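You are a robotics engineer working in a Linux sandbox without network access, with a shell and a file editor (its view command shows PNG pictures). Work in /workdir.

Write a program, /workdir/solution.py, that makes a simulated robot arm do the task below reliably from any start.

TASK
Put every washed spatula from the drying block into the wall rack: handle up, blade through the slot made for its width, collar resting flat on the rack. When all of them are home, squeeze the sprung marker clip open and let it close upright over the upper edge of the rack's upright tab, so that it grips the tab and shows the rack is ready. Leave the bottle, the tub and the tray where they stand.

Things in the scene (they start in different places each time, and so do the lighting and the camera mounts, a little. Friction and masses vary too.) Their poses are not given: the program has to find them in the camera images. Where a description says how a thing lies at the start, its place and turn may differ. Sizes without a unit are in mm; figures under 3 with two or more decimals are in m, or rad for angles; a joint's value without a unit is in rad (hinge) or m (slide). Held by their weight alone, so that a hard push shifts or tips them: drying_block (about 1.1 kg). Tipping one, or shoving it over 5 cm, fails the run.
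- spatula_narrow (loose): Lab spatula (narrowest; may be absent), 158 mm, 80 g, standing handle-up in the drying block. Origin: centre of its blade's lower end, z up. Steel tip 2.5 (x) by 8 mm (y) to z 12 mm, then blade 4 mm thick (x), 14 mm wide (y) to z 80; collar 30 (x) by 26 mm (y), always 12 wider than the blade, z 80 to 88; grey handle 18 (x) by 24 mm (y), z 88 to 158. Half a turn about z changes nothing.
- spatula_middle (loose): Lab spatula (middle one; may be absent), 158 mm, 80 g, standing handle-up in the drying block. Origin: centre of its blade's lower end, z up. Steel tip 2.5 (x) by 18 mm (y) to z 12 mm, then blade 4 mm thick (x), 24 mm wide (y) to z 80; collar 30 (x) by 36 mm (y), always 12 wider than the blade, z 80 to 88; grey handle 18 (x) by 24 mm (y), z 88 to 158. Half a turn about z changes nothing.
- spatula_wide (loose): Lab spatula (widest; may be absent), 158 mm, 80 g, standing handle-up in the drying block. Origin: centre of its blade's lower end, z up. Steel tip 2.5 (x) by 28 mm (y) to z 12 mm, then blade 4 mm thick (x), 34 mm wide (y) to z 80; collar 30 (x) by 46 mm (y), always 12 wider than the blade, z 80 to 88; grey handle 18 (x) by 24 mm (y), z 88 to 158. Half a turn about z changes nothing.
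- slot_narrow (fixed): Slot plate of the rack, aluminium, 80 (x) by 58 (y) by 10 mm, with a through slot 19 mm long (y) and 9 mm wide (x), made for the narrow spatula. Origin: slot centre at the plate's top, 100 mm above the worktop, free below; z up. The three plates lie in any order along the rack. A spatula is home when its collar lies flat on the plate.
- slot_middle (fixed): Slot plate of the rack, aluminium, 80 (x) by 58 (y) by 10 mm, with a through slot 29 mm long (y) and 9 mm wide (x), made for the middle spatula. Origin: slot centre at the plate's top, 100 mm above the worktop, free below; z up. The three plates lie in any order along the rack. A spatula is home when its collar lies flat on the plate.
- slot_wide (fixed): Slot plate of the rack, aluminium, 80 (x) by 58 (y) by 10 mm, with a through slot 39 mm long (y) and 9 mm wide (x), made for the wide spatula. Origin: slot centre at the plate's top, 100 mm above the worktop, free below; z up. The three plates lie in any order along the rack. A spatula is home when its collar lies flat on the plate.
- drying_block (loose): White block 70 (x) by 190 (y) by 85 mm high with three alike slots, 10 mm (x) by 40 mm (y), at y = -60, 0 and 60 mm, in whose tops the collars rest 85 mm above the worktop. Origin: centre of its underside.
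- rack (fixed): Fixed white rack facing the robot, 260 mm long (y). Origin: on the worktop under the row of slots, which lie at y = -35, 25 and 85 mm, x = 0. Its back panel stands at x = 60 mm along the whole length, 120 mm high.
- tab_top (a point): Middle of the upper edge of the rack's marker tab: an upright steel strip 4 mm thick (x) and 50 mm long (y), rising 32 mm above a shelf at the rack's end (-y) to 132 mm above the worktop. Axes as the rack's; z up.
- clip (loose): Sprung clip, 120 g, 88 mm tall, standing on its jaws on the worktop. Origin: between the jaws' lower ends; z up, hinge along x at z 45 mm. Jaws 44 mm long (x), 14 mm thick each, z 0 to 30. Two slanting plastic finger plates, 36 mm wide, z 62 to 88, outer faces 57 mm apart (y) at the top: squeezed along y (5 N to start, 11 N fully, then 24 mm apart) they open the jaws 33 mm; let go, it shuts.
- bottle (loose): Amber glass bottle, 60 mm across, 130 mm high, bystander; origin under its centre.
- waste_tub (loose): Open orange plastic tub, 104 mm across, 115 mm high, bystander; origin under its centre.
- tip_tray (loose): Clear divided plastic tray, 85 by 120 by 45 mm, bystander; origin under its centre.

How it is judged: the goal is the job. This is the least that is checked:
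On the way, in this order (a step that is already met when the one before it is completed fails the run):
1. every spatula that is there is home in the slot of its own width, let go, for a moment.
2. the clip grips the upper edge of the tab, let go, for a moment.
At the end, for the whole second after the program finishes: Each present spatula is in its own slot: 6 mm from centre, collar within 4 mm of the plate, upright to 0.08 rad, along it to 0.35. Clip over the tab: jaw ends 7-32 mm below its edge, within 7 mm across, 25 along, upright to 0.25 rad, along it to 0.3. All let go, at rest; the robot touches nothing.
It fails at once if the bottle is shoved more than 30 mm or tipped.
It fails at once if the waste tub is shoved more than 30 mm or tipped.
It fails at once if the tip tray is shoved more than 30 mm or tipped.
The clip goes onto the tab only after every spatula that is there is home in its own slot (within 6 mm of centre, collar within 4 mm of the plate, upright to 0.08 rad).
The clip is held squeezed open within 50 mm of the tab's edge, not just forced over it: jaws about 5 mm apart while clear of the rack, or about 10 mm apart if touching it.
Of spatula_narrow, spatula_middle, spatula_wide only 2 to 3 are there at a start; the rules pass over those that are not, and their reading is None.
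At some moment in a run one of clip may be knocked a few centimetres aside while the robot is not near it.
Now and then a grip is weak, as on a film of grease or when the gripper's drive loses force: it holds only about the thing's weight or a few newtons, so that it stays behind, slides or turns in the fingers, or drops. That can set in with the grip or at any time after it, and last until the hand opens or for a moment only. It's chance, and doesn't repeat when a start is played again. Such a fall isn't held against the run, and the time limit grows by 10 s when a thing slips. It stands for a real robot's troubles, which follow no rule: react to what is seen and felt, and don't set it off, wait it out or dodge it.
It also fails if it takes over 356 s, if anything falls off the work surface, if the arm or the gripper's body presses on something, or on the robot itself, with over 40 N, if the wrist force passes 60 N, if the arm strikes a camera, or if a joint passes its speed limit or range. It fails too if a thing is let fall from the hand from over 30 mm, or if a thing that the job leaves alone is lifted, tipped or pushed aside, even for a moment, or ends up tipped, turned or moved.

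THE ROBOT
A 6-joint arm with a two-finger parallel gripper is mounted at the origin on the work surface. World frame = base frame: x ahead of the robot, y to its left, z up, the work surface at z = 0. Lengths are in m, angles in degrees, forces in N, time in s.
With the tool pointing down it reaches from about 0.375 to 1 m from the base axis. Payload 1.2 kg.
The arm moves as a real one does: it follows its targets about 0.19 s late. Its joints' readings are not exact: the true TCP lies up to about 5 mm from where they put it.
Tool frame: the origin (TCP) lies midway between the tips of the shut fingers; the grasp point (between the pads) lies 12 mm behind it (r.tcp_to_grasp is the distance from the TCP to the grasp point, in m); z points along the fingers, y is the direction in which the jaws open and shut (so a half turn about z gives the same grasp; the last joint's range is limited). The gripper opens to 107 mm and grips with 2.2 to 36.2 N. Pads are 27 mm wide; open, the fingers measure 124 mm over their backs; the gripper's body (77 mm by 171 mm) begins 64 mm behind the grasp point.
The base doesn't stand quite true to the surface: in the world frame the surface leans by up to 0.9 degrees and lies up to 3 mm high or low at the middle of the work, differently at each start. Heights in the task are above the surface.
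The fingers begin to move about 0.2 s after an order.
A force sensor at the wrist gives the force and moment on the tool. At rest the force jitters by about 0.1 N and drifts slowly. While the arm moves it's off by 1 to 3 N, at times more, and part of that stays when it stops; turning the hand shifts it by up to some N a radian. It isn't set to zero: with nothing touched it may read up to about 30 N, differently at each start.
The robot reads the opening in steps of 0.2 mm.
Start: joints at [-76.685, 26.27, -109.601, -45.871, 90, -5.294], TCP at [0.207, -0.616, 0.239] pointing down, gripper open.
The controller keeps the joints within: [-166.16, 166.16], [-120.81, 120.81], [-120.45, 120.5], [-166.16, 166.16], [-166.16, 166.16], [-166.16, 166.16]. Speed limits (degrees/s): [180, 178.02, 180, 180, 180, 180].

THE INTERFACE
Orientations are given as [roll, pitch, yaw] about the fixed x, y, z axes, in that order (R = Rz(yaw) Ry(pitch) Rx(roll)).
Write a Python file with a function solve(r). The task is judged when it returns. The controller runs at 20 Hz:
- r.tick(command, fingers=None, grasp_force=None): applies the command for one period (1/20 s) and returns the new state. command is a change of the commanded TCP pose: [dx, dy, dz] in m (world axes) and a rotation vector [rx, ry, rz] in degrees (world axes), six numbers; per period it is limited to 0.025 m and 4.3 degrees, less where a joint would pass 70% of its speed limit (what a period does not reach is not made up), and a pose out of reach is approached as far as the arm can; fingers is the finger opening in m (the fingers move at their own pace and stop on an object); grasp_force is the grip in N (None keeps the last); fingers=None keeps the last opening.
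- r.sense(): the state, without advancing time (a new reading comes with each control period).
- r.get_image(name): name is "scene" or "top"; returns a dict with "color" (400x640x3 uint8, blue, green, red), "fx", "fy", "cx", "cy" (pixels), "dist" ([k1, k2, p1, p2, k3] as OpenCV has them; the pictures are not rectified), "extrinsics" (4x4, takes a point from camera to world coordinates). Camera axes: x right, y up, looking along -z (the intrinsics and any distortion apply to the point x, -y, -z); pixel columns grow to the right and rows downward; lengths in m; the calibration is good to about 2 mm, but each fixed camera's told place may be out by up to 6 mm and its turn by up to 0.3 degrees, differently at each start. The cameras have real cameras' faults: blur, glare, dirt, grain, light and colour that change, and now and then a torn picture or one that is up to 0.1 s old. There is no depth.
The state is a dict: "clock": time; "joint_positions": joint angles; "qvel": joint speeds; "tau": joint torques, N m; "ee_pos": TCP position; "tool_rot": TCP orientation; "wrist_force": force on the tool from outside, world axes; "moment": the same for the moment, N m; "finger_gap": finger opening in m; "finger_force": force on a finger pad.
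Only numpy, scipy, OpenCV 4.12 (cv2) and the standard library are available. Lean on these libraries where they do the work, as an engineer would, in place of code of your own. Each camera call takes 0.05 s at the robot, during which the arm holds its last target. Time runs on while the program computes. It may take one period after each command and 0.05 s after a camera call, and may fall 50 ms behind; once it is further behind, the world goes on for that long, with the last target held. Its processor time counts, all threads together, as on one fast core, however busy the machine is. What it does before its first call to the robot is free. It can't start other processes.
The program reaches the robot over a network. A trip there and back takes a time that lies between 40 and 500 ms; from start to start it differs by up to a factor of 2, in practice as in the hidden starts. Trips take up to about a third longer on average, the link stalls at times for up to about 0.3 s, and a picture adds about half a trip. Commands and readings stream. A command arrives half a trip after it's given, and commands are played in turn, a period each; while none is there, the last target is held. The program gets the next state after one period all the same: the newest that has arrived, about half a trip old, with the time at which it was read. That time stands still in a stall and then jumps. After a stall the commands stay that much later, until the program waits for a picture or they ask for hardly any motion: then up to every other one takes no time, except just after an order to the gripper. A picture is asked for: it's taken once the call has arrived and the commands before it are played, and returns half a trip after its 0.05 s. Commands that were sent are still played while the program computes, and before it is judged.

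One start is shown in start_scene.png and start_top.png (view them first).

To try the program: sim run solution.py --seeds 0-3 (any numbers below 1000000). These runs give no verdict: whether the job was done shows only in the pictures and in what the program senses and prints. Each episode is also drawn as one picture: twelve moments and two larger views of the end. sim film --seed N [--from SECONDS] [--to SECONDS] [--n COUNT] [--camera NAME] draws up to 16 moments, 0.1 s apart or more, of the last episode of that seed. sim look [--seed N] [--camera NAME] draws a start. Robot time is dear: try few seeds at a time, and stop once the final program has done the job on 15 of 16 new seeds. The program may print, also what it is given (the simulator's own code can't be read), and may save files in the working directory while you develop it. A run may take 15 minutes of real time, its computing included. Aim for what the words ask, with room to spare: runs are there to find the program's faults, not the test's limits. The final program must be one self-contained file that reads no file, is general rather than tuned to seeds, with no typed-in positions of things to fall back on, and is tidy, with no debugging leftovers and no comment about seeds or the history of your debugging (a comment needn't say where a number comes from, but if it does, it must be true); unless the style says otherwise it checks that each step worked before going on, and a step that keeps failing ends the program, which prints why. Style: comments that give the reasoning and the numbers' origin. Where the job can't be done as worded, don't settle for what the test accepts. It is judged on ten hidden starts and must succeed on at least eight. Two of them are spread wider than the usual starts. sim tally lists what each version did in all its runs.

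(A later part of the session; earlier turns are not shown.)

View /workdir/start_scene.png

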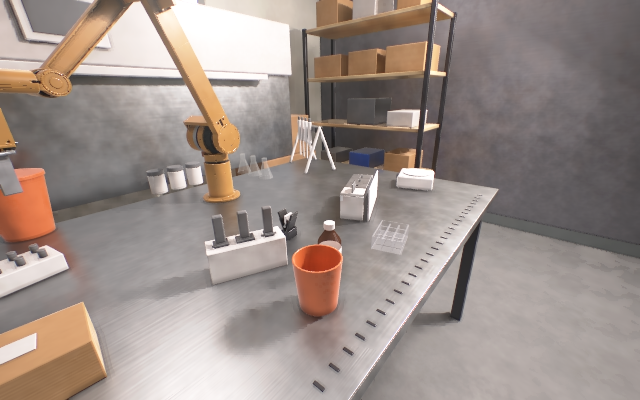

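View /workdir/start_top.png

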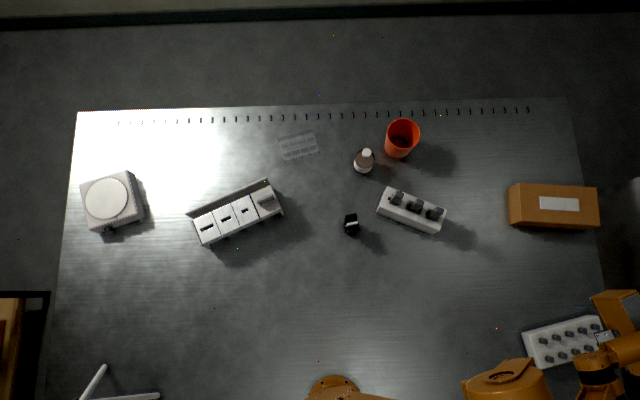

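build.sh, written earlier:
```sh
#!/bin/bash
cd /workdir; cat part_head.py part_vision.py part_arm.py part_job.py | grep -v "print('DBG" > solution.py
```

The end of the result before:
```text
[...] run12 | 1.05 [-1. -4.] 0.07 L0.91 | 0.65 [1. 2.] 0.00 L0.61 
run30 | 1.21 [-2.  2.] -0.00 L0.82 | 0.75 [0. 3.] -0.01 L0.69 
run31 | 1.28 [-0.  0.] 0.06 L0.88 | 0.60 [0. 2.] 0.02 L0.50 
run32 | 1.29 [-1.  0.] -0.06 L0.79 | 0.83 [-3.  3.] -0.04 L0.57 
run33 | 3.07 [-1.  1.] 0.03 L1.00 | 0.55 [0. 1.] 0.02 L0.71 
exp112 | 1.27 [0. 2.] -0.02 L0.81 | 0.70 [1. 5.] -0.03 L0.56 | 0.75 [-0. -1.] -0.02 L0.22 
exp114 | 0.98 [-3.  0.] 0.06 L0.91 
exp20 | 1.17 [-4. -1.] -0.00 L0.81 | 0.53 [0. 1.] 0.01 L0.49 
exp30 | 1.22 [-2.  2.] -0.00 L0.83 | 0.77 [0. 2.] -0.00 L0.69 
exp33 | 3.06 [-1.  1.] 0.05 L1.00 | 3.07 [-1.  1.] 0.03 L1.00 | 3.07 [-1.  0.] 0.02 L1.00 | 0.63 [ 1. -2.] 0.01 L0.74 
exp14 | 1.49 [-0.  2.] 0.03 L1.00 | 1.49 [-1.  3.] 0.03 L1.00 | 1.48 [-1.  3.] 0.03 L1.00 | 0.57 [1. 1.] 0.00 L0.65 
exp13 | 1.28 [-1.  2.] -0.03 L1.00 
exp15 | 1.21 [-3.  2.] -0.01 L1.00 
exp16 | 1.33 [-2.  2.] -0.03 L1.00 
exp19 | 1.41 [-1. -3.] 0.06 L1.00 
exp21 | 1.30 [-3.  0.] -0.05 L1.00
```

```bash
cd /workdir && cat > t7.py <<'P'
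from tl import *
D=pickle.load(open('data/views.pkl','rb'))
for n in ('exp112','run32','run30','run11','run5'):
    d=D[n]; v=d['V'][2]
    rack=rack_model(d['rk'],d['order'],v.eye,[x if x in d['fill'] else None for x in d['order']]); w=np.append(place(d['rk'],[0,TAB_Y*MM,0])[:2],d['rk'][2]+np.pi/2)
    print(n,(v.eye-[*w[:2],0]).round(2))
    for h in (.104,.112,.120,.128):
      clip=lambda pose: moved(CLIP_RESTS[0].model(pose,v.eye),UP*h)
      m=Matcher(v,clip(w)); c0=m.cost(rack)
      print('  ',h,np.round([m.cost(rack+clip(np.append(place(w,[0,a*MM,0])[:2],w[2])))/c0 for a in range(-10,11,2)],2))
P
python3 t7.py
```

```text
exp112 [-0.37 -0.22  1.22]
   0.104 [0.94 0.9  0.98 1.07 1.02 0.81 0.7  0.84 0.93 0.95 0.94]
   0.112 [1.1  1.   0.92 0.91 1.03 1.08 0.96 0.74 0.75 0.89 0.95]
   0.12 [1.07 1.13 1.08 0.97 0.91 0.95 1.07 1.06 0.89 0.71 0.82]
   0.128 [0.88 0.99 1.12 1.14 1.05 0.95 0.91 1.   1.09 1.02 0.81]
run32 [-0.32 -0.24  1.22]
   0.104 [0.99 1.06 1.15 1.12 0.97 0.88 0.97 1.05 1.05 1.03 1.02]
   0.112 [1.05 1.   1.02 1.12 1.16 1.07 0.91 0.93 1.02 1.06 1.04]
   0.12 [1.16 1.11 1.03 1.01 1.08 1.18 1.16 1.01 0.89 0.99 1.07]
   0.128 [1.11 1.17 1.16 1.08 1.03 1.04 1.14 1.2  1.12 0.94 0.94]
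run30 [-0.38 -0.17  1.21]
   0.104 [1.11 1.16 1.23 1.18 0.95 0.75 0.85 0.97 0.99 0.95 0.95]
   0.112 [1.18 1.12 1.12 1.19 1.24 1.12 0.86 0.77 0.91 0.99 0.97]
   0.12 [1.29 1.25 1.16 1.13 1.14 1.23 1.22 1.04 0.78 0.82 0.96]
   0.128 [1.15 1.27 1.3  1.23 1.15 1.13 1.17 1.25 1.18 0.94 0.77]
run11 [-0.3  -0.27  1.24]
   0.104 [0.89 0.95 1.02 0.95 0.79 0.72 0.83 0.93 0.98 0.99 1.  ]
   0.112 [1.   0.9  0.9  1.   1.01 0.88 0.73 0.8  0.92 1.   1.02]
   0.12 [1.09 1.04 0.94 0.88 0.96 1.05 0.98 0.82 0.79 0.91 1.02]
   0.128 [1.   1.08 1.08 0.98 0.89 0.93 1.04 1.06 0.93 0.81 0.91]
run5 [-0.3  -0.16  1.23]
   0.104 [0.73 0.81 0.85 0.76 0.63 0.66 0.77 0.83 0.83 0.78 0.81]
   0.112 [0.79 0.73 0.79 0.86 0.81 0.67 0.62 0.74 0.82 0.84 0.79]
   0.12 [0.86 0.82 0.75 0.77 0.85 0.85 0.72 0.61 0.7  0.8  0.84]
   0.128 [0.85 0.86 0.83 0.76 0.74 0.83 0.87 0.76 0.61 0.65 0.77]
```

```bash
cd /workdir && cat > t8.py <<'P'
from tl import *
D=pickle.load(open('data/views.pkl','rb')); d=D['exp112']
L,I=pickle.load(open('data/exp112.pkl','rb')); S=[x[2] for x in I if x[1]=='scene']; a,b=View(S[6:10]),View(S[10:14])
P=np.array([place(d['rk'],[0,-.130,z]) for z in (.1,.112,.132,.2)]); uv=a.project(P); print(uv.round(1))
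u,w=uv[2].round().astype(int)
cv2.imwrite('v0.png',np.hstack([cv2.resize(x.colour[w-40:w+30,u-30:u+30],None,fx=12,fy=12,interpolation=2) for x in (a,b)]).clip(0,255).astype(np.uint8))
P
python3 t8.py
```

View /workdir/v0.png

```text
[[376.9 185.6]
 [377.3 182.2]
 [377.9 176.6]
 [380.  156.8]]
```

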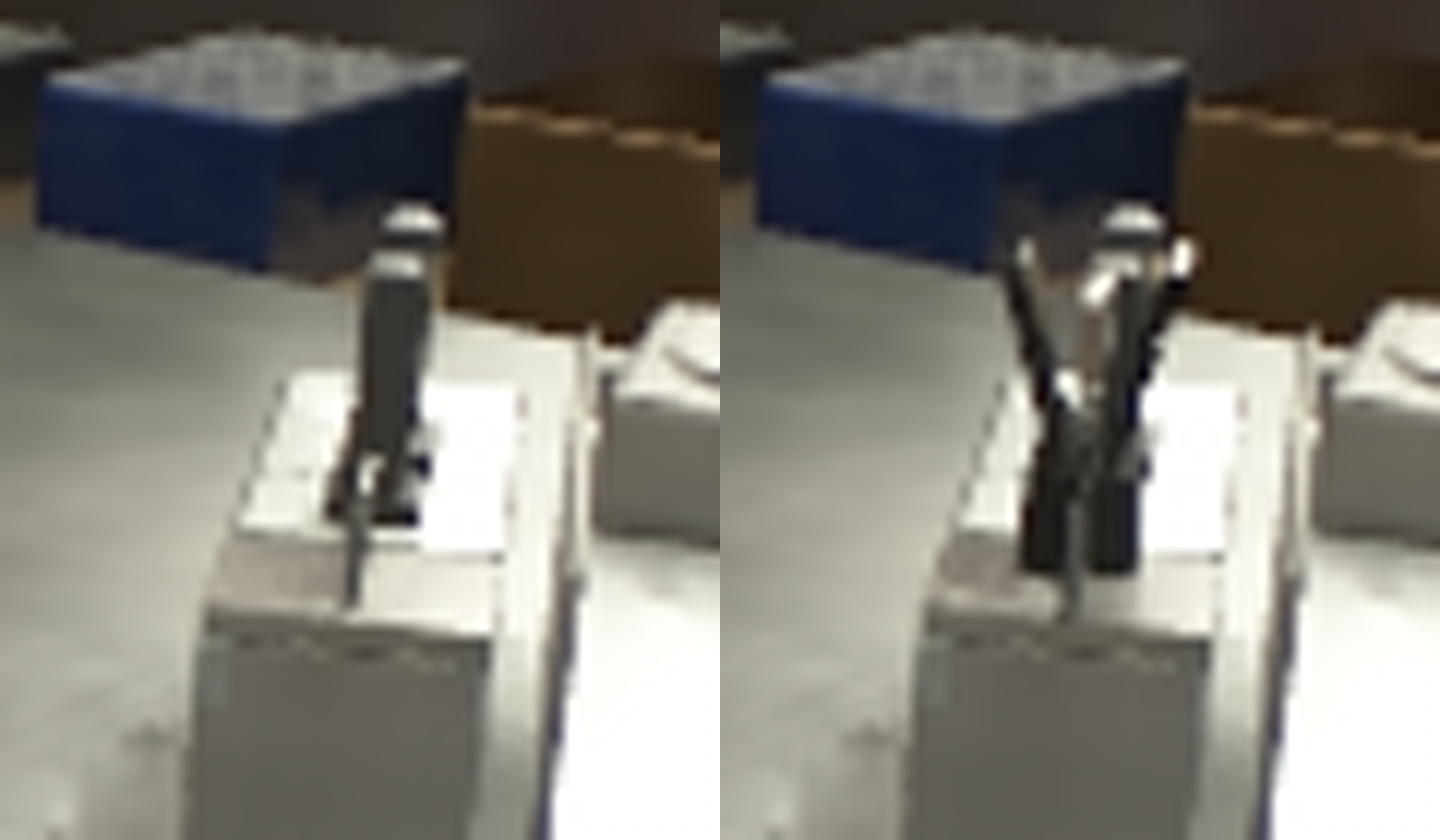

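```bash
cd /workdir && python3 - <<'P'
s=open('part_job.py').read()
def rep(a,b):
    global s
    assert s.count(a)==1,a
    s=s.replace(a,b)
rep('''        self.clip_tried = False
''','''        self.bare_tab = None        # the last picture before the clip was first taken
''')
rep('''        self.homes = {source: slot for source, slot in self.aims.items() if in_rack[slot] and not self.in_block[source]}
''','''        # On shaded plates the model can overlook a spatula, so one that was felt to be home
        # counts as long as its slot is covered. In sample pictures an open slot's likeness
        # to the first picture was over 0.85, a covered one's under 0.55.
        covered = [likeness(top, self.top, placed(self.rack_seen, [slot_part(y, kind)])) < 0.7
                   for y, kind in zip(RACK_SLOTS, order)]
        self.homes = {source: slot for source, slot in self.aims.items()
                      if covered[slot] and (source in self.homes or in_rack[slot] and not self.in_block[source])}
''')
rep('''        matcher = Matcher(top, clip(wanted))
        pose, cost = matcher.fit(lambda p: rack + clip(p), wanted, pose_steps(60))
        along, across = local(wanted, pose)
        print('DBG clip on', round(along * 1e3, 1), round(across * 1e3, 1), round(pose[2] - wanted[2], 3), round(cost / matcher.cost(rack), 2))
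        return (cost < 0.85 * matcher.cost(rack) and abs(along) < 0.02 and abs(across) < 0.007
'''.replace('0.85 * ',''),'''        # In sample pictures the likeness was over 0.99 without the clip, under 0.8 with it.
        if likeness(top, self.bare_tab, clip(wanted)) > 0.9:
            return False
        # From above it is a row of stripes, so the fit needs several starts across them.
        matcher = Matcher(top, clip(wanted))
        starts = [np.append(place(wanted, [0, y * MM, 0])[:2], wanted[2]) for y in (-4, 0, 4, 8)]
        pose, _ = min((matcher.fit(lambda p: rack + clip(p), start, pose_steps(60)) for start in starts),
                      key=lambda fit: fit[1])
        along, across = local(wanted, pose)
        print('DBG clip on', round(along * 1e3, 1), round(across * 1e3, 1), round(pose[2] - wanted[2], 3), round(likeness(top, self.bare_tab, clip(wanted)), 2))
        # What shows is its top, whose place across also changes with a little tilt or height.
        # A clip that stood beside the tab would be 16 mm off.
        return (abs(along) < 0.02 and abs(across) < 0.011
''')
rep('''        return (abs(along) < 0.02 and abs(across) < 0.011
                and abs(pose[2] - wanted[2]) < 0.25)
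''','''        return abs(along) < 0.02 and abs(across) < 0.011 and abs(pose[2] - wanted[2]) < 0.25
''')
rep('''        if self.clip_tried and self.clip_is_on(top):
            return
''','''        if self.bare_tab is None:
            self.bare_tab = top
        elif self.clip_is_on(top):
            return
''')
rep('''        self.clip_tried = True
''','')
rep('''        if self.missing() or not self.clip_is_on(top):
            raise Trouble("the last look shows the job unfinished")
''','''        if self.missing():
            raise Trouble("a spatula is no longer home")
        if not self.clip_is_on(top):
            raise Trouble("the clip is not seen square on the tab")
''')
open('part_job.py','w').write(s)
s=open('part_vision.py').read()
rep('''def rack_model(''','''def slot_part(y, kind):
    return box(f"slot {y}", 0, y, 100, 9, BLADES[kind] + 5, 0)


def rack_model(''')
rep('''box(f"slot {y}", 0, y, 100, 9, BLADES[kind] + 5, 0)]''','''slot_part(y, kind)]''')
rep('''def find_light(''','''def likeness(top, before, parts):
    """The correlation of two pictures' detail round these parts: 1 if nothing has changed."""
    return np.corrcoef(Matcher(top, parts).detail, Matcher(before, parts).detail)[0, 1]


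def find_light(''')
open('part_vision.py','w').write(s)
P
cat > t9.py <<'P'
from tl import *
D=pickle.load(open('data/views.pkl','rb'))
class A: pass
for n,d in D.items():
    full=n.startswith('run') or n in('exp112','exp114','exp30','exp33','exp20')
    j=Job.__new__(Job); j.top=d['V'][0]; j.rack_seen=d['rk']; j.block_seen=d['bk']; j.shifts=d['sh']; j.guesses={(d['fill'],d['order']):0}
    j.park=lambda:0; j.arm=A(); j.bare_tab=d['V'][1]; print(n)
    w=np.append(place(d['rk'],[0,TAB_Y*MM,0])[:2],d['rk'][2]+np.pi/2)
    for k,v in enumerate(d['V'][1:5]):
        j.arm.look=lambda *a:v; j.aims={s:d['order'].index(x) for s,x in enumerate(d['fill']) if x}; j.homes=dict(j.aims); j.take_stock()
        assert len(j.homes)==(len(j.aims) if full else 0),n
        if k: print('    ',j.clip_is_on(v),round(likeness(v,j.bare_tab,moved(CLIP_RESTS[0].model(w,v.eye),UP*.112)),3))
P
python3 t9.py | grep -v "DBG stock" | tr '\n' ' ' | sed 's/ \(run\|exp\)/\n\1/g; s/DBG clip on//g'
```

```text
run1  0.1 -0.7 0.016 0.77      True 0.771
run2  2.3 0.6 0.015 0.61      True 0.613
run3  -0.4 0.4 -0.014 0.49      True 0.492
run4  0.9 0.2 0.012 0.61      True 0.611
run5  0.1 1.3 0.022 0.65      True 0.655
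run6  -4.1 1.0 0.032 0.63      True 0.633
run7  -2.1 1.0 0.032 0.61      True 0.61
run8  -1.9 1.1 0.005 0.6      True 0.605
run9  1.0 1.3 0.003 0.56      True 0.563
run10  -1.2 2.0 0.007 0.57      True 0.567
run11  -1.4 2.4 0.021 0.62      True 0.622  -1.3 2.3 0.024 0.59      True 0.594  -1.4 2.4 0.026 0.61      True 0.61
run12  1.0 2.0 0.004 0.68      True 0.68
run30  0.2 3.4 -0.014 0.83      True 0.832
run31  0.2 1.6 0.024 0.59      True 0.587
run32  -2.7 2.8 -0.034 0.77      True 0.769
run33  0.4 1.2 0.015 0.71      True 0.705
exp112  0.7 4.8 -0.032 0.7      True 0.695
exp114
exp20  0.0 0.8 0.011 0.62      True 0.622
exp30  0.3 1.9 -0.004 0.83      True 0.825
exp33      False 1.0      False 1.0  0.9 -2.5 0.012 0.74      True 0.736
exp14      False 0.998      False 0.999  0.9 1.5 0.005 0.65      True 0.652
exp13      False 0.996
exp15      False 1.0
exp16      False 0.998
exp19
exp21
```

```bash
cd /workdir && sed -i 's/over 0.99 without the clip, under 0.8 with it/over 0.99 without the clip, under 0.85 with it/; s/clip(wanted)) > 0.9:/clip(wanted)) > 0.92:/' part_job.py && ./build.sh && python3 -m pyflakes solution.py; awk 'length>120{print FILENAME": "FNR": "length}' solution.py; grep -n -i -E "seed|dbg|debug" solution.py; diff solution_v16.py solution.py; sim run solution.py --seeds 200-207 | tee fin3.txt | grep -v -E "drawn|printed" | cut -c1-150; python3 ends.py $(seq 200 207)
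```

View /workdir/v0.png

```text
288a289,292
> def slot_part(y, kind):
>     return box(f"slot {y}", 0, y, 100, 9, BLADES[kind] + 5, 0)
> 
> 
296c300
<         parts += [box(f"plate {y}", 0, y, 100, 80, 58, 0), box(f"slot {y}", 0, y, 100, 9, BLADES[kind] + 5, 0)]
---
>         parts += [box(f"plate {y}", 0, y, 100, 80, 58, 0), slot_part(y, kind)]
431a436,440
> def likeness(top, before, parts):
>     """The correlation of two pictures' detail round these parts: 1 if nothing has changed."""
>     return np.corrcoef(Matcher(top, parts).detail, Matcher(before, parts).detail)[0, 1]
> 
> 
826c835
<         self.clip_tried = False
---
>         self.bare_tab = None        # the last picture before the clip was first taken
1009c1018,1024
<         self.homes = {source: slot for source, slot in self.aims.items() if in_rack[slot] and not self.in_block[source]}
---
>         # On shaded plates the model can overlook a spatula, so one that was felt to be home
>         # counts as long as its slot is covered. In sample pictures an open slot's likeness
>         # to the first picture was over 0.85, a covered one's under 0.55.
>         covered = [likeness(top, self.top, placed(self.rack_seen, [slot_part(y, kind)])) < 0.7
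>                    for y, kind in zip(RACK_SLOTS, order)]
>         self.homes = {source: slot for source, slot in self.aims.items()
>                       if covered[slot] and (source in self.homes or in_rack[slot] and not self.in_block[source])}
1373a1389,1392
>         # In sample pictures the likeness was over 0.99 without the clip, under 0.85 with it.
>         if likeness(top, self.bare_tab, clip(wanted)) > 0.92:
>             return False
>         # From above it is a row of stripes, so the fit needs several starts across them.
1375c1394,1396
<         pose, cost = matcher.fit(lambda p: rack + clip(p), wanted, pose_steps(60))
---
>         starts = [np.append(place(wanted, [0, y * MM, 0])[:2], wanted[2]) for y in (-4, 0, 4, 8)]
>         pose, _ = min((matcher.fit(lambda p: rack + clip(p), start, pose_steps(60)) for start in starts),
>                       key=lambda fit: fit[1])
1377,1378c1398,1400
<         return (cost < matcher.cost(rack) and abs(along) < 0.02 and abs(across) < 0.007
<                 and abs(pose[2] - wanted[2]) < 0.25)
---
>         # What shows is its top, whose place across also changes with a little tilt or height.
>         # A clip that stood beside the tab would be 16 mm off.
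>         return abs(along) < 0.02 and abs(across) < 0.011 and abs(pose[2] - wanted[2]) < 0.25
1403c1425,1427
<         if self.clip_tried and self.clip_is_on(top):
---
>         if self.bare_tab is None:
>             self.bare_tab = top
>         elif self.clip_is_on(top):
1412d1435
<         self.clip_tried = True
1415,1416c1438,1441
<         if self.missing() or not self.clip_is_on(top):
<             raise Trouble("the last look shows the job unfinished")
---
>         if self.missing():
>             raise Trouble("a spatula is no longer home")
>         if not self.clip_is_on(top):
>             raise Trouble("the clip is not seen square on the tab")
seed 200: ran (188.21 s, 2.32 s of it while the program computed)
  peaks (forces smoothed over 0.04 s; joint_speed as a share of its limit): {'wrist_N': 15.6, 'joint_speed': 0.46}
     13.6 s  the block holds (None, 'narrow', 'wide'), the plates are ('wide', 'narrow', 'middle')
     40.6 s  the rack is [1.  3.8 1.3] mm from where it was seen
     87.8 s  the narrow spatula is home
    108.0 s  the grip is weak; gripping anew
    137.3 s  the wide spatula is home
    186.6 s  done: the spatulas are home and the clip is on the tab
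seed 201: ran (184.07 s, 2.48 s of it while the program computed)
  peaks (forces smoothed over 0.04 s; joint_speed as a share of its limit): {'wrist_N': 21.25, 'joint_speed': 0.42}
     13.8 s  the block holds ('narrow', 'wide', None), the plates are ('wide', 'middle', 'narrow')
     40.9 s  the rack is [-3.2 -3.5 -0.4] mm from where it was seen
     89.5 s  the narrow spatula is home
    133.6 s  the wide spatula is home
    182.4 s  done: the spatulas are home and the clip is on the tab
seed 202: ran (231.69 s, 2.59 s of it while the program computed)
  peaks (forces smoothed over 0.04 s; joint_speed as a share of its limit): {'wrist_N': 18.48, 'joint_speed': 0.41}
     14.1 s  the block holds ('middle', 'narrow', 'wide'), the plates are ('middle', 'wide', 'narrow')
     41.5 s  the rack is [-3.3 -0.5 -1.2] mm from where it was seen
     90.5 s  the narrow spatula is home
    135.1 s  the wide spatula is home
    180.3 s  the middle spatula is home
    229.9 s  done: the spatulas are home and the clip is on the tab
seed 203: ran (190.44 s, 2.56 s of it while the program computed)
  peaks (forces smoothed over 0.04 s; joint_speed as a share of its limit): {'wrist_N': 16.53, 'joint_speed': 0.41}
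     14.4 s  the block holds ('middle', None, 'narrow'), the plates are ('wide', 'narrow', 'middle')
     45.5 s  the rack is [ -0.5 -10.3  -1.7] mm from where it was seen
     94.1 s  the middle spatula is home
    140.0 s  the narrow spatula is home
    188.8 s  done: the spatulas are home and the clip is on the tab
seed 204: ran (227.36 s, 2.56 s of it while the program computed)
  peaks (forces smoothed over 0.04 s; joint_speed as a share of its limit): {'wrist_N': 16.36, 'joint_speed': 0.4}
     13.8 s  the block holds ('narrow', 'wide', 'middle'), the plates are ('middle', 'wide', 'narrow')
     39.7 s  the rack is [-6.2  3.4  3.5] mm from where it was seen
     88.1 s  the narrow spatula is home
    132.4 s  the wide spatula is home
    176.3 s  the middle spatula is home
    225.7 s  done: the spatulas are home and the clip is on the tab
seed 205: ran (236.02 s, 2.49 s of it while the program computed)
  peaks (forces smoothed over 0.04 s; joint_speed as a share of its limit): {'wrist_N': 21.25, 'joint_speed': 0.41}
     14.3 s  the block holds ('narrow', 'wide', 'middle'), the plates are ('middle', 'narrow', 'wide')
     41.7 s  the rack is [-4.  -3.9  0.2] mm from where it was seen
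     90.4 s  the wide spatula is home
    111.2 s  the grip is weak; gripping anew
    140.9 s  the narrow spatula is home
    185.5 s  the middle spatula is home
    234.4 s  done: the spatulas are home and the clip is on the tab
seed 206: ran (192.97 s, 2.34 s of it while the program computed)
  peaks (forces smoothed over 0.04 s; joint_speed as a share of its limit): {'wrist_N': 22.93, 'joint_speed': 0.41}
     15.7 s  the block holds ('narrow', None, 'wide'), the plates are ('wide', 'middle', 'narrow')
     44.0 s  the rack is [-2.3 -0.4 -3.2] mm from where it was seen
     95.1 s  the narrow spatula is home
    141.0 s  the wide spatula is home
    191.3 s  done: the spatulas are home and the clip is on the tab
seed 207: ran (238.74 s, 2.43 s of it while the program computed)
  peaks (forces smoothed over 0.04 s; joint_speed as a share of its limit): {'wrist_N': 23.08, 'joint_speed': 0.46}
     15.9 s  the block holds ('narrow', 'wide', 'middle'), the plates are ('narrow', 'wide', 'middle')
     43.4 s  the rack is [ 4.3 -0.6  3.6] mm from where it was seen
     93.0 s  the middle spatula is home
    139.3 s  the wide spatula is home
    185.1 s  the narrow spatula is home
    236.9 s  done: the spatulas are home and the clip is on the tab
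8 run
```

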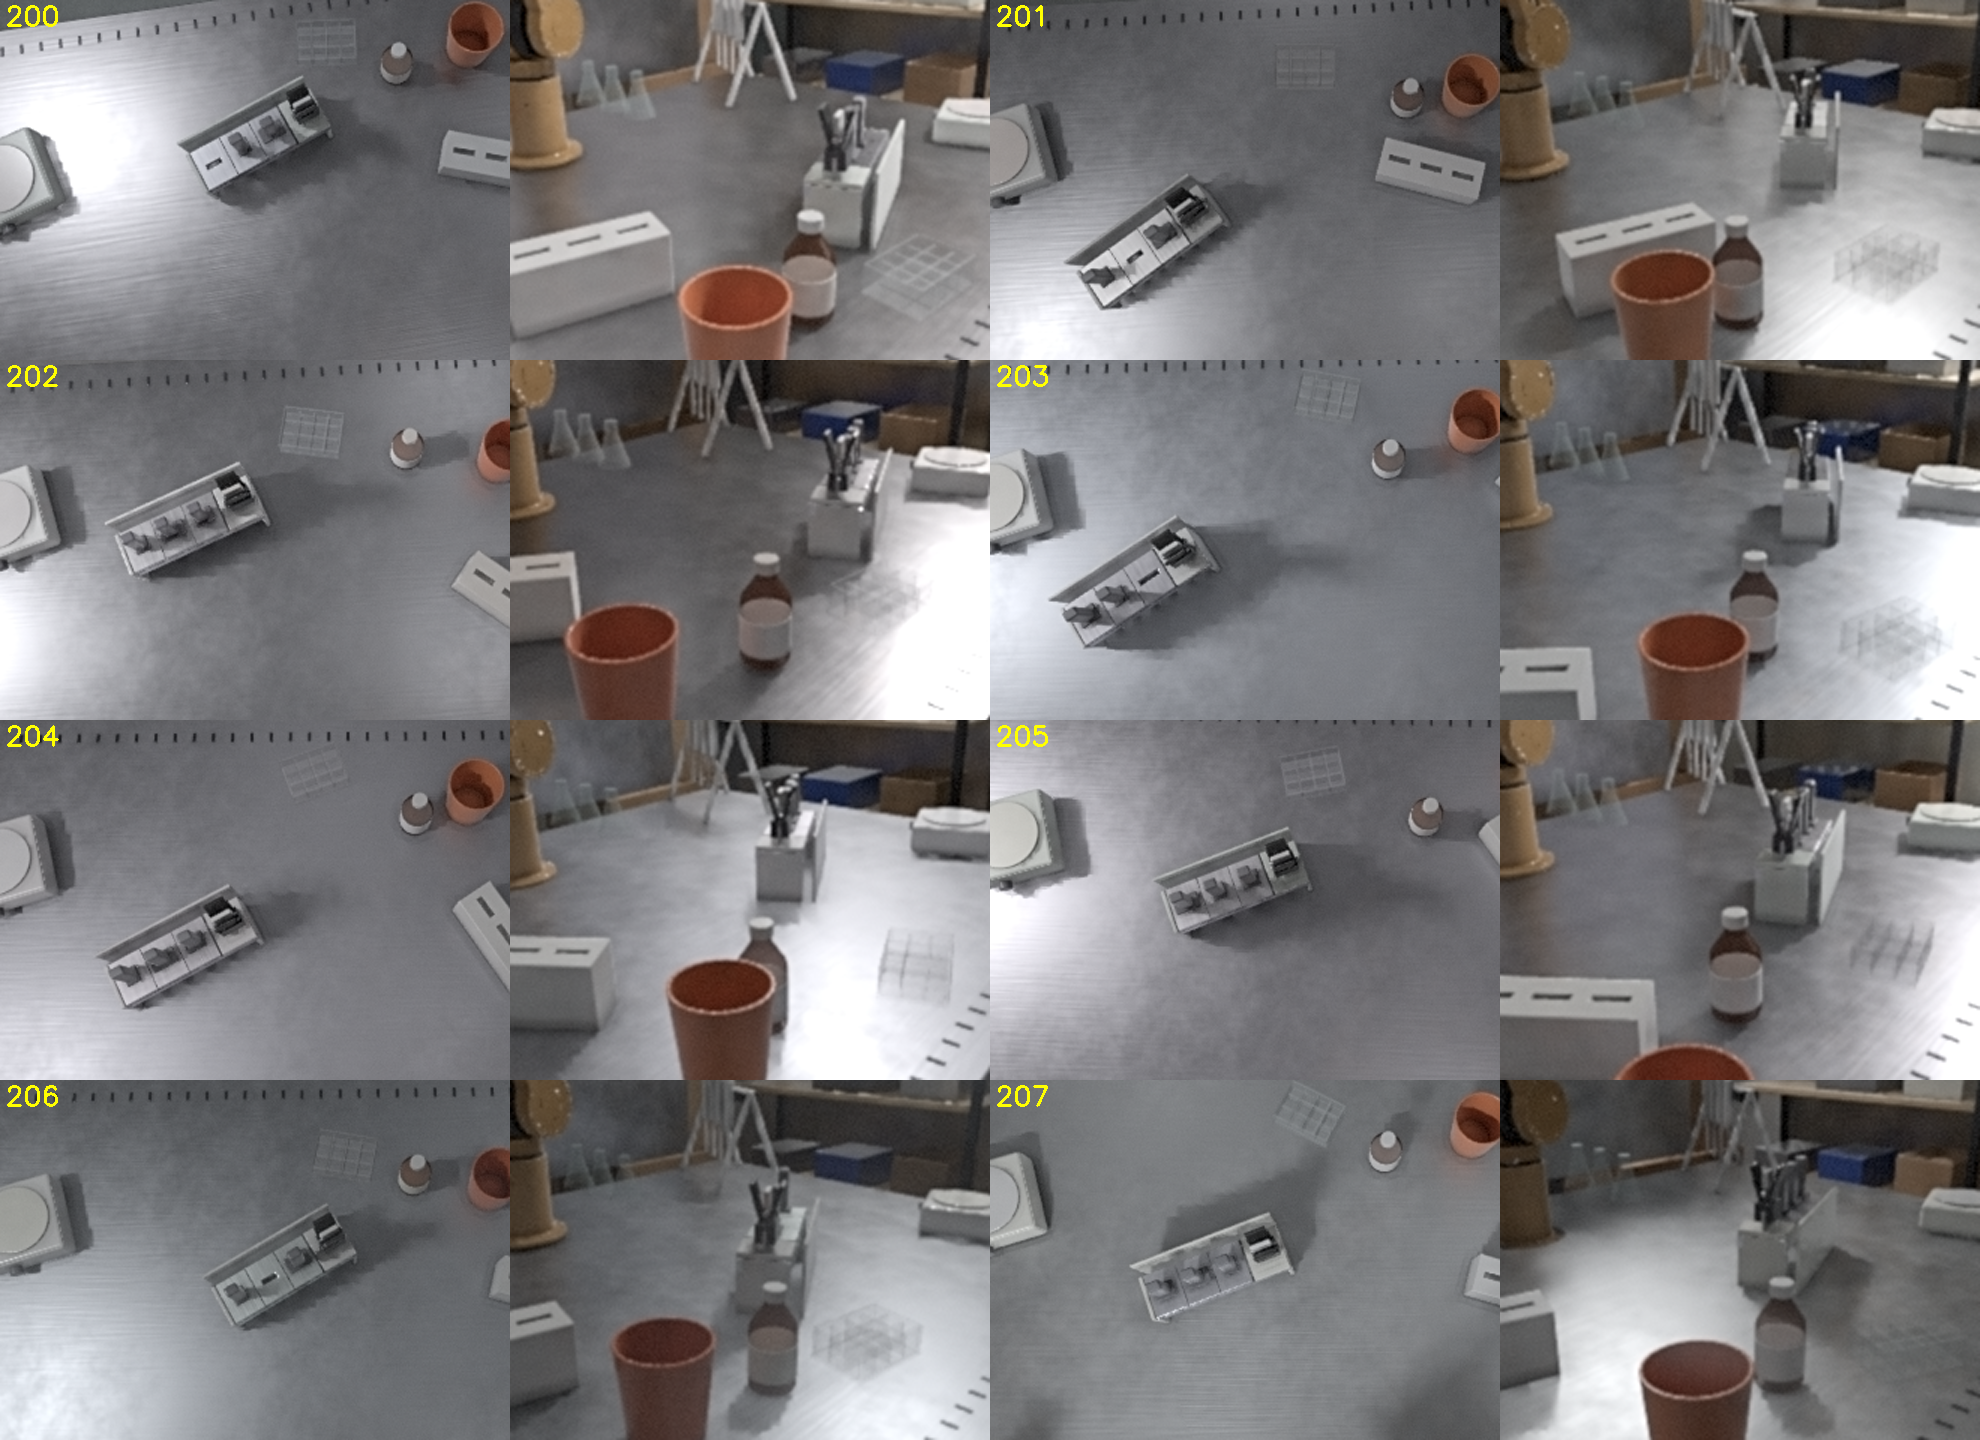

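```bash
cd /workdir && sim run solution.py --seeds 208-215 | tee fin4.txt | grep -v -E "drawn|printed" | cut -c1-150; python3 ends.py $(seq 208 215); sim tally | tail -2
```

View /workdir/v0.png

```text
seed 208: ran (196.1 s, 2.67 s of it while the program computed)
  peaks (forces smoothed over 0.04 s; joint_speed as a share of its limit): {'wrist_N': 16.96, 'joint_speed': 0.42}
     14.7 s  the block holds ('wide', 'middle', None), the plates are ('narrow', 'wide', 'middle')
     42.0 s  the rack is [-1.3  1.   3.5] mm from where it was seen
     67.9 s  the grip is weak; gripping anew
     98.0 s  the middle spatula is home
    144.5 s  the wide spatula is home
    194.5 s  done: the spatulas are home and the clip is on the tab
seed 209: ran (182.53 s, 2.69 s of it while the program computed)
  peaks (forces smoothed over 0.04 s; joint_speed as a share of its limit): {'wrist_N': 15.78, 'joint_speed': 0.46}
     14.0 s  the block holds (None, 'middle', 'wide'), the plates are ('wide', 'middle', 'narrow')
     43.4 s  the rack is [-2.9  7.7  0.8] mm from where it was seen
     91.0 s  the middle spatula is home
    133.2 s  the wide spatula is home
    180.9 s  done: the spatulas are home and the clip is on the tab
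seed 210: ran (240.18 s, 2.67 s of it while the program computed)
  peaks (forces smoothed over 0.04 s; joint_speed as a share of its limit): {'wrist_N': 16.6, 'joint_speed': 0.42}
     13.9 s  the block holds ('wide', 'middle', 'narrow'), the plates are ('wide', 'narrow', 'middle')
     45.0 s  the rack is [-1.4 10.3 -3.8] mm from where it was seen
     69.2 s  the grip is weak; gripping anew
     99.2 s  the middle spatula is home
    144.3 s  the narrow spatula is home
    189.5 s  the wide spatula is home
    238.4 s  done: the spatulas are home and the clip is on the tab
seed 211: ran (197.21 s, 2.5 s of it while the program computed)
  peaks (forces smoothed over 0.04 s; joint_speed as a share of its limit): {'wrist_N': 20.21, 'joint_speed': 0.41}
     16.9 s  the block holds (None, 'wide', 'middle'), the plates are ('narrow', 'wide', 'middle')
     45.4 s  the rack is [4.6 3.4 1.2] mm from where it was seen
     97.1 s  the middle spatula is home
    144.0 s  the wide spatula is home
    195.5 s  done: the spatulas are home and the clip is on the tab
seed 212: ran (231.73 s, 2.4 s of it while the program computed)
  peaks (forces smoothed over 0.04 s; joint_speed as a share of its limit): {'wrist_N': 16.28, 'joint_speed': 0.41}
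     14.2 s  the block holds ('wide', 'narrow', 'middle'), the plates are ('wide', 'narrow', 'middle')
     41.3 s  the rack is [-5.6  2.3  1.4] mm from where it was seen
     89.9 s  the middle spatula is home
    135.5 s  the narrow spatula is home
    180.7 s  the wide spatula is home
    230.1 s  done: the spatulas are home and the clip is on the tab
seed 213: ran (234.67 s, 2.67 s of it while the program computed)
  peaks (forces smoothed over 0.04 s; joint_speed as a share of its limit): {'wrist_N': 17.39, 'joint_speed': 0.41}
     15.3 s  the block holds ('middle', 'wide', 'narrow'), the plates are ('wide', 'middle', 'narrow')
     42.4 s  the rack is [ 1.8 -5.2  1.3] mm from where it was seen
     91.8 s  the narrow spatula is home
    137.0 s  the middle spatula is home
    182.4 s  the wide spatula is home
    233.0 s  done: the spatulas are home and the clip is on the tab
seed 214: ran (238.38 s, 10.38 s of it while the program computed)
  peaks (forces smoothed over 0.04 s; joint_speed as a share of its limit): {'wrist_N': 23.53, 'joint_speed': 0.42}
     18.8 s  the block holds ('narrow', 'wide', 'middle'), the plates are ('middle', 'narrow', 'wide')
     45.2 s  the rack is [0.5 2.2 2.1] mm from where it was seen
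     94.1 s  the wide spatula is home
    139.1 s  the narrow spatula is home
    183.8 s  the middle spatula is home
    236.7 s  done: the spatulas are home and the clip is on the tab
seed 215: ran (234.36 s, 2.61 s of it while the program computed)
  peaks (forces smoothed over 0.04 s; joint_speed as a share of its limit): {'wrist_N': 21.55, 'joint_speed': 0.46}
     14.6 s  the block holds ('wide', 'middle', 'narrow'), the plates are ('middle', 'wide', 'narrow')
     42.6 s  the rack is [-2.1 -1.4 -2. ] mm from where it was seen
     91.4 s  the narrow spatula is home
    137.1 s  the wide spatula is home
    182.9 s  the middle spatula is home
    232.7 s  done: the spatulas are home and the clip is on the tab
8 run
version 17, exprun.py: 2 runs, on seeds 112,114; peak wrist force 28 N, highest fall 0 mm, largest shift of a thing to be left alone 0 mm
version 18, solution.py as it stands: 16 runs, on seeds 200-215; peak wrist force 24 N, highest fall 0 mm, largest shift of a thing to be left alone 0 mm
```

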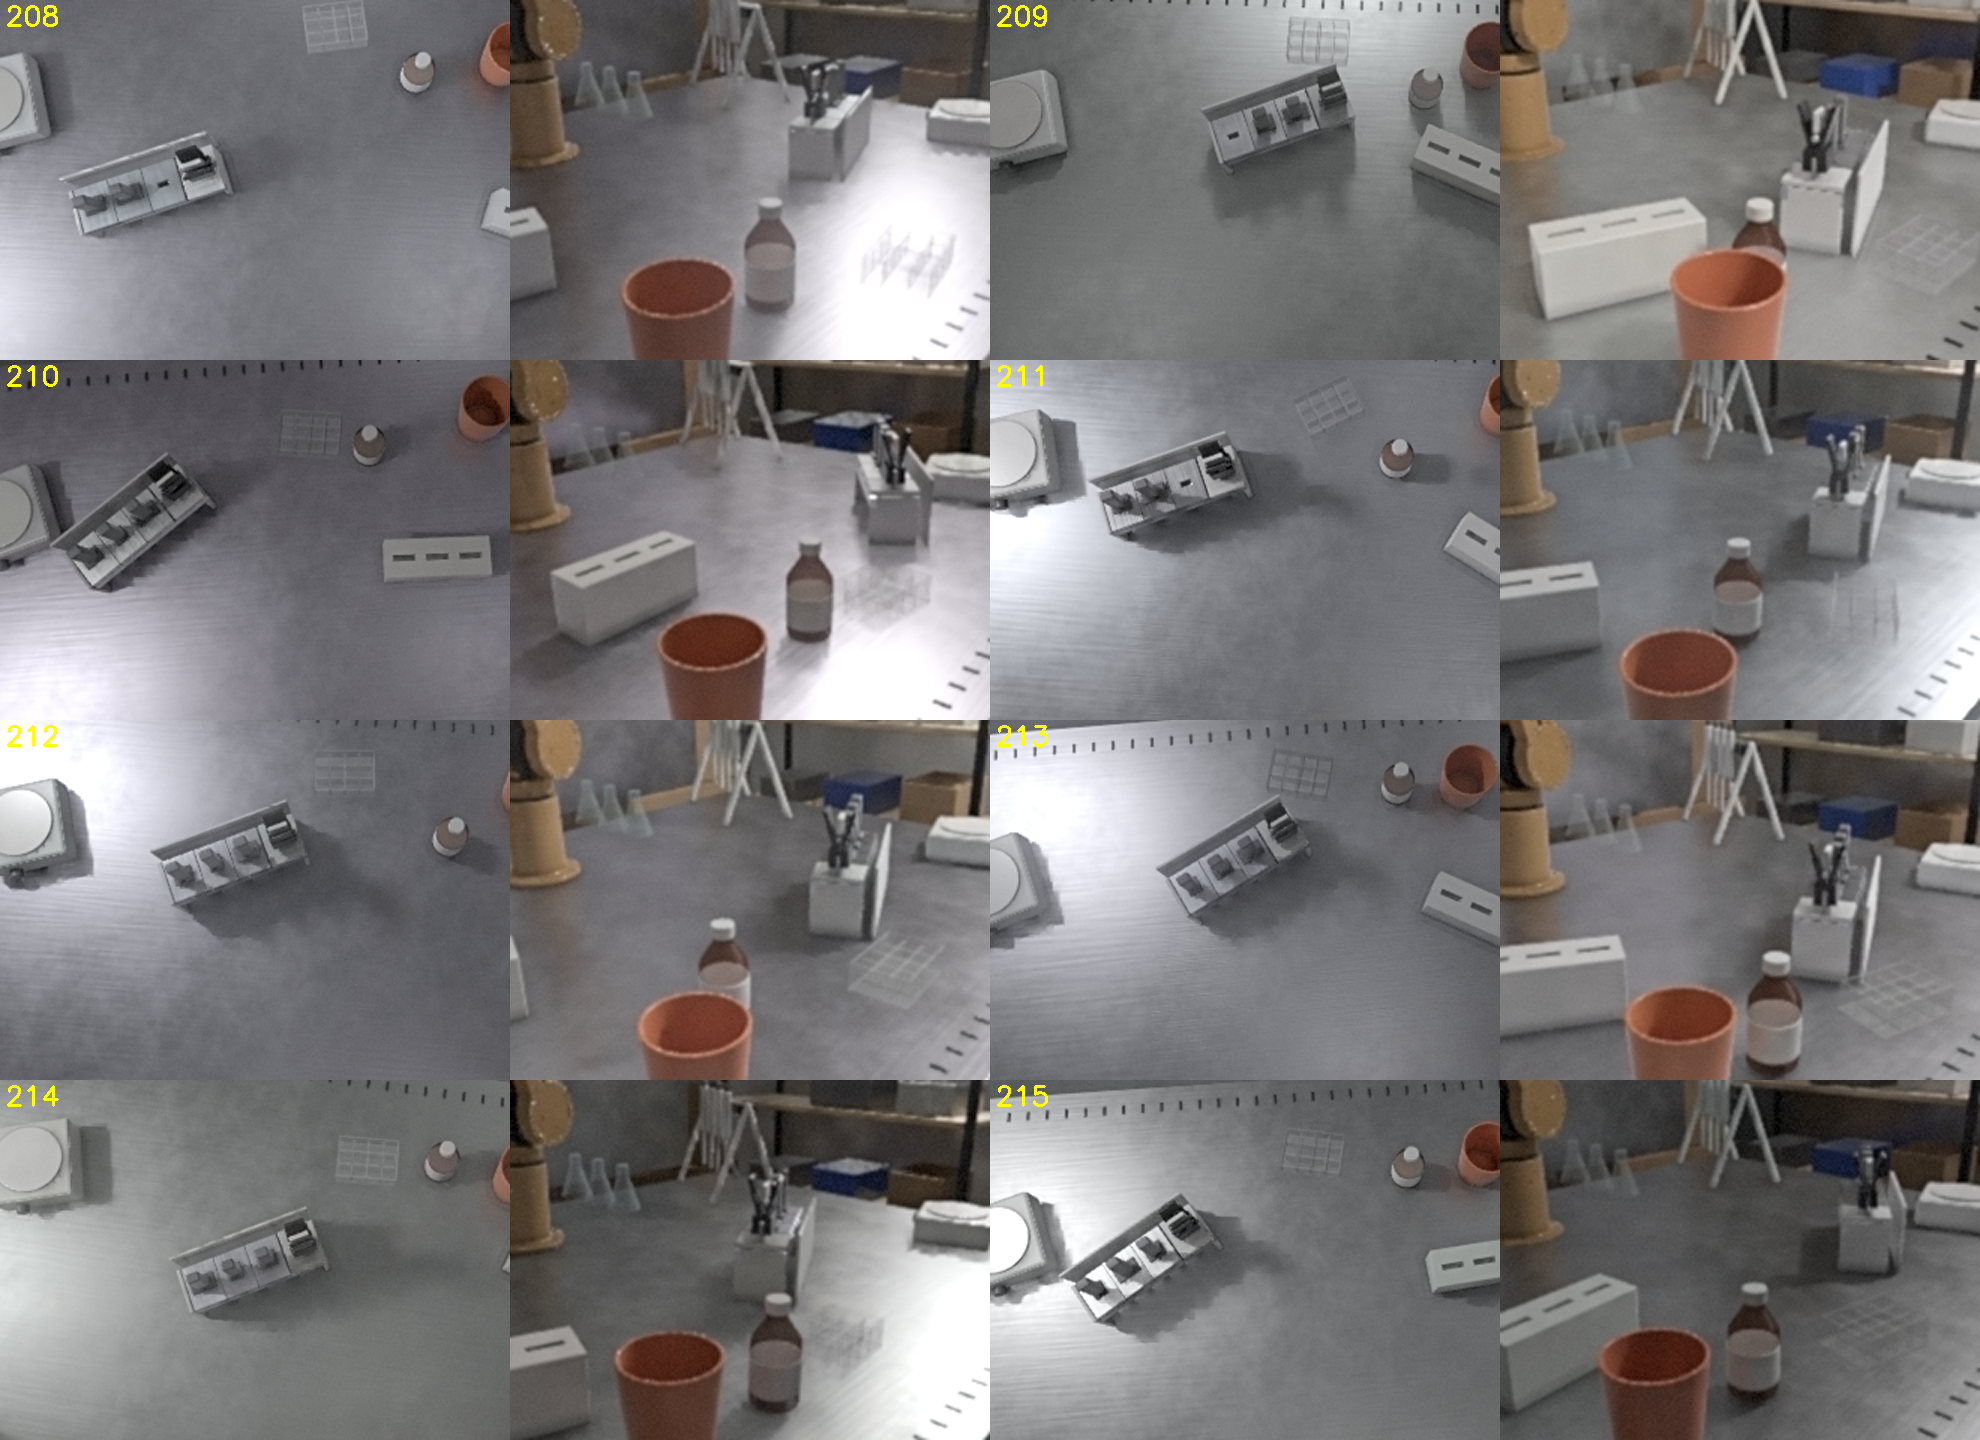

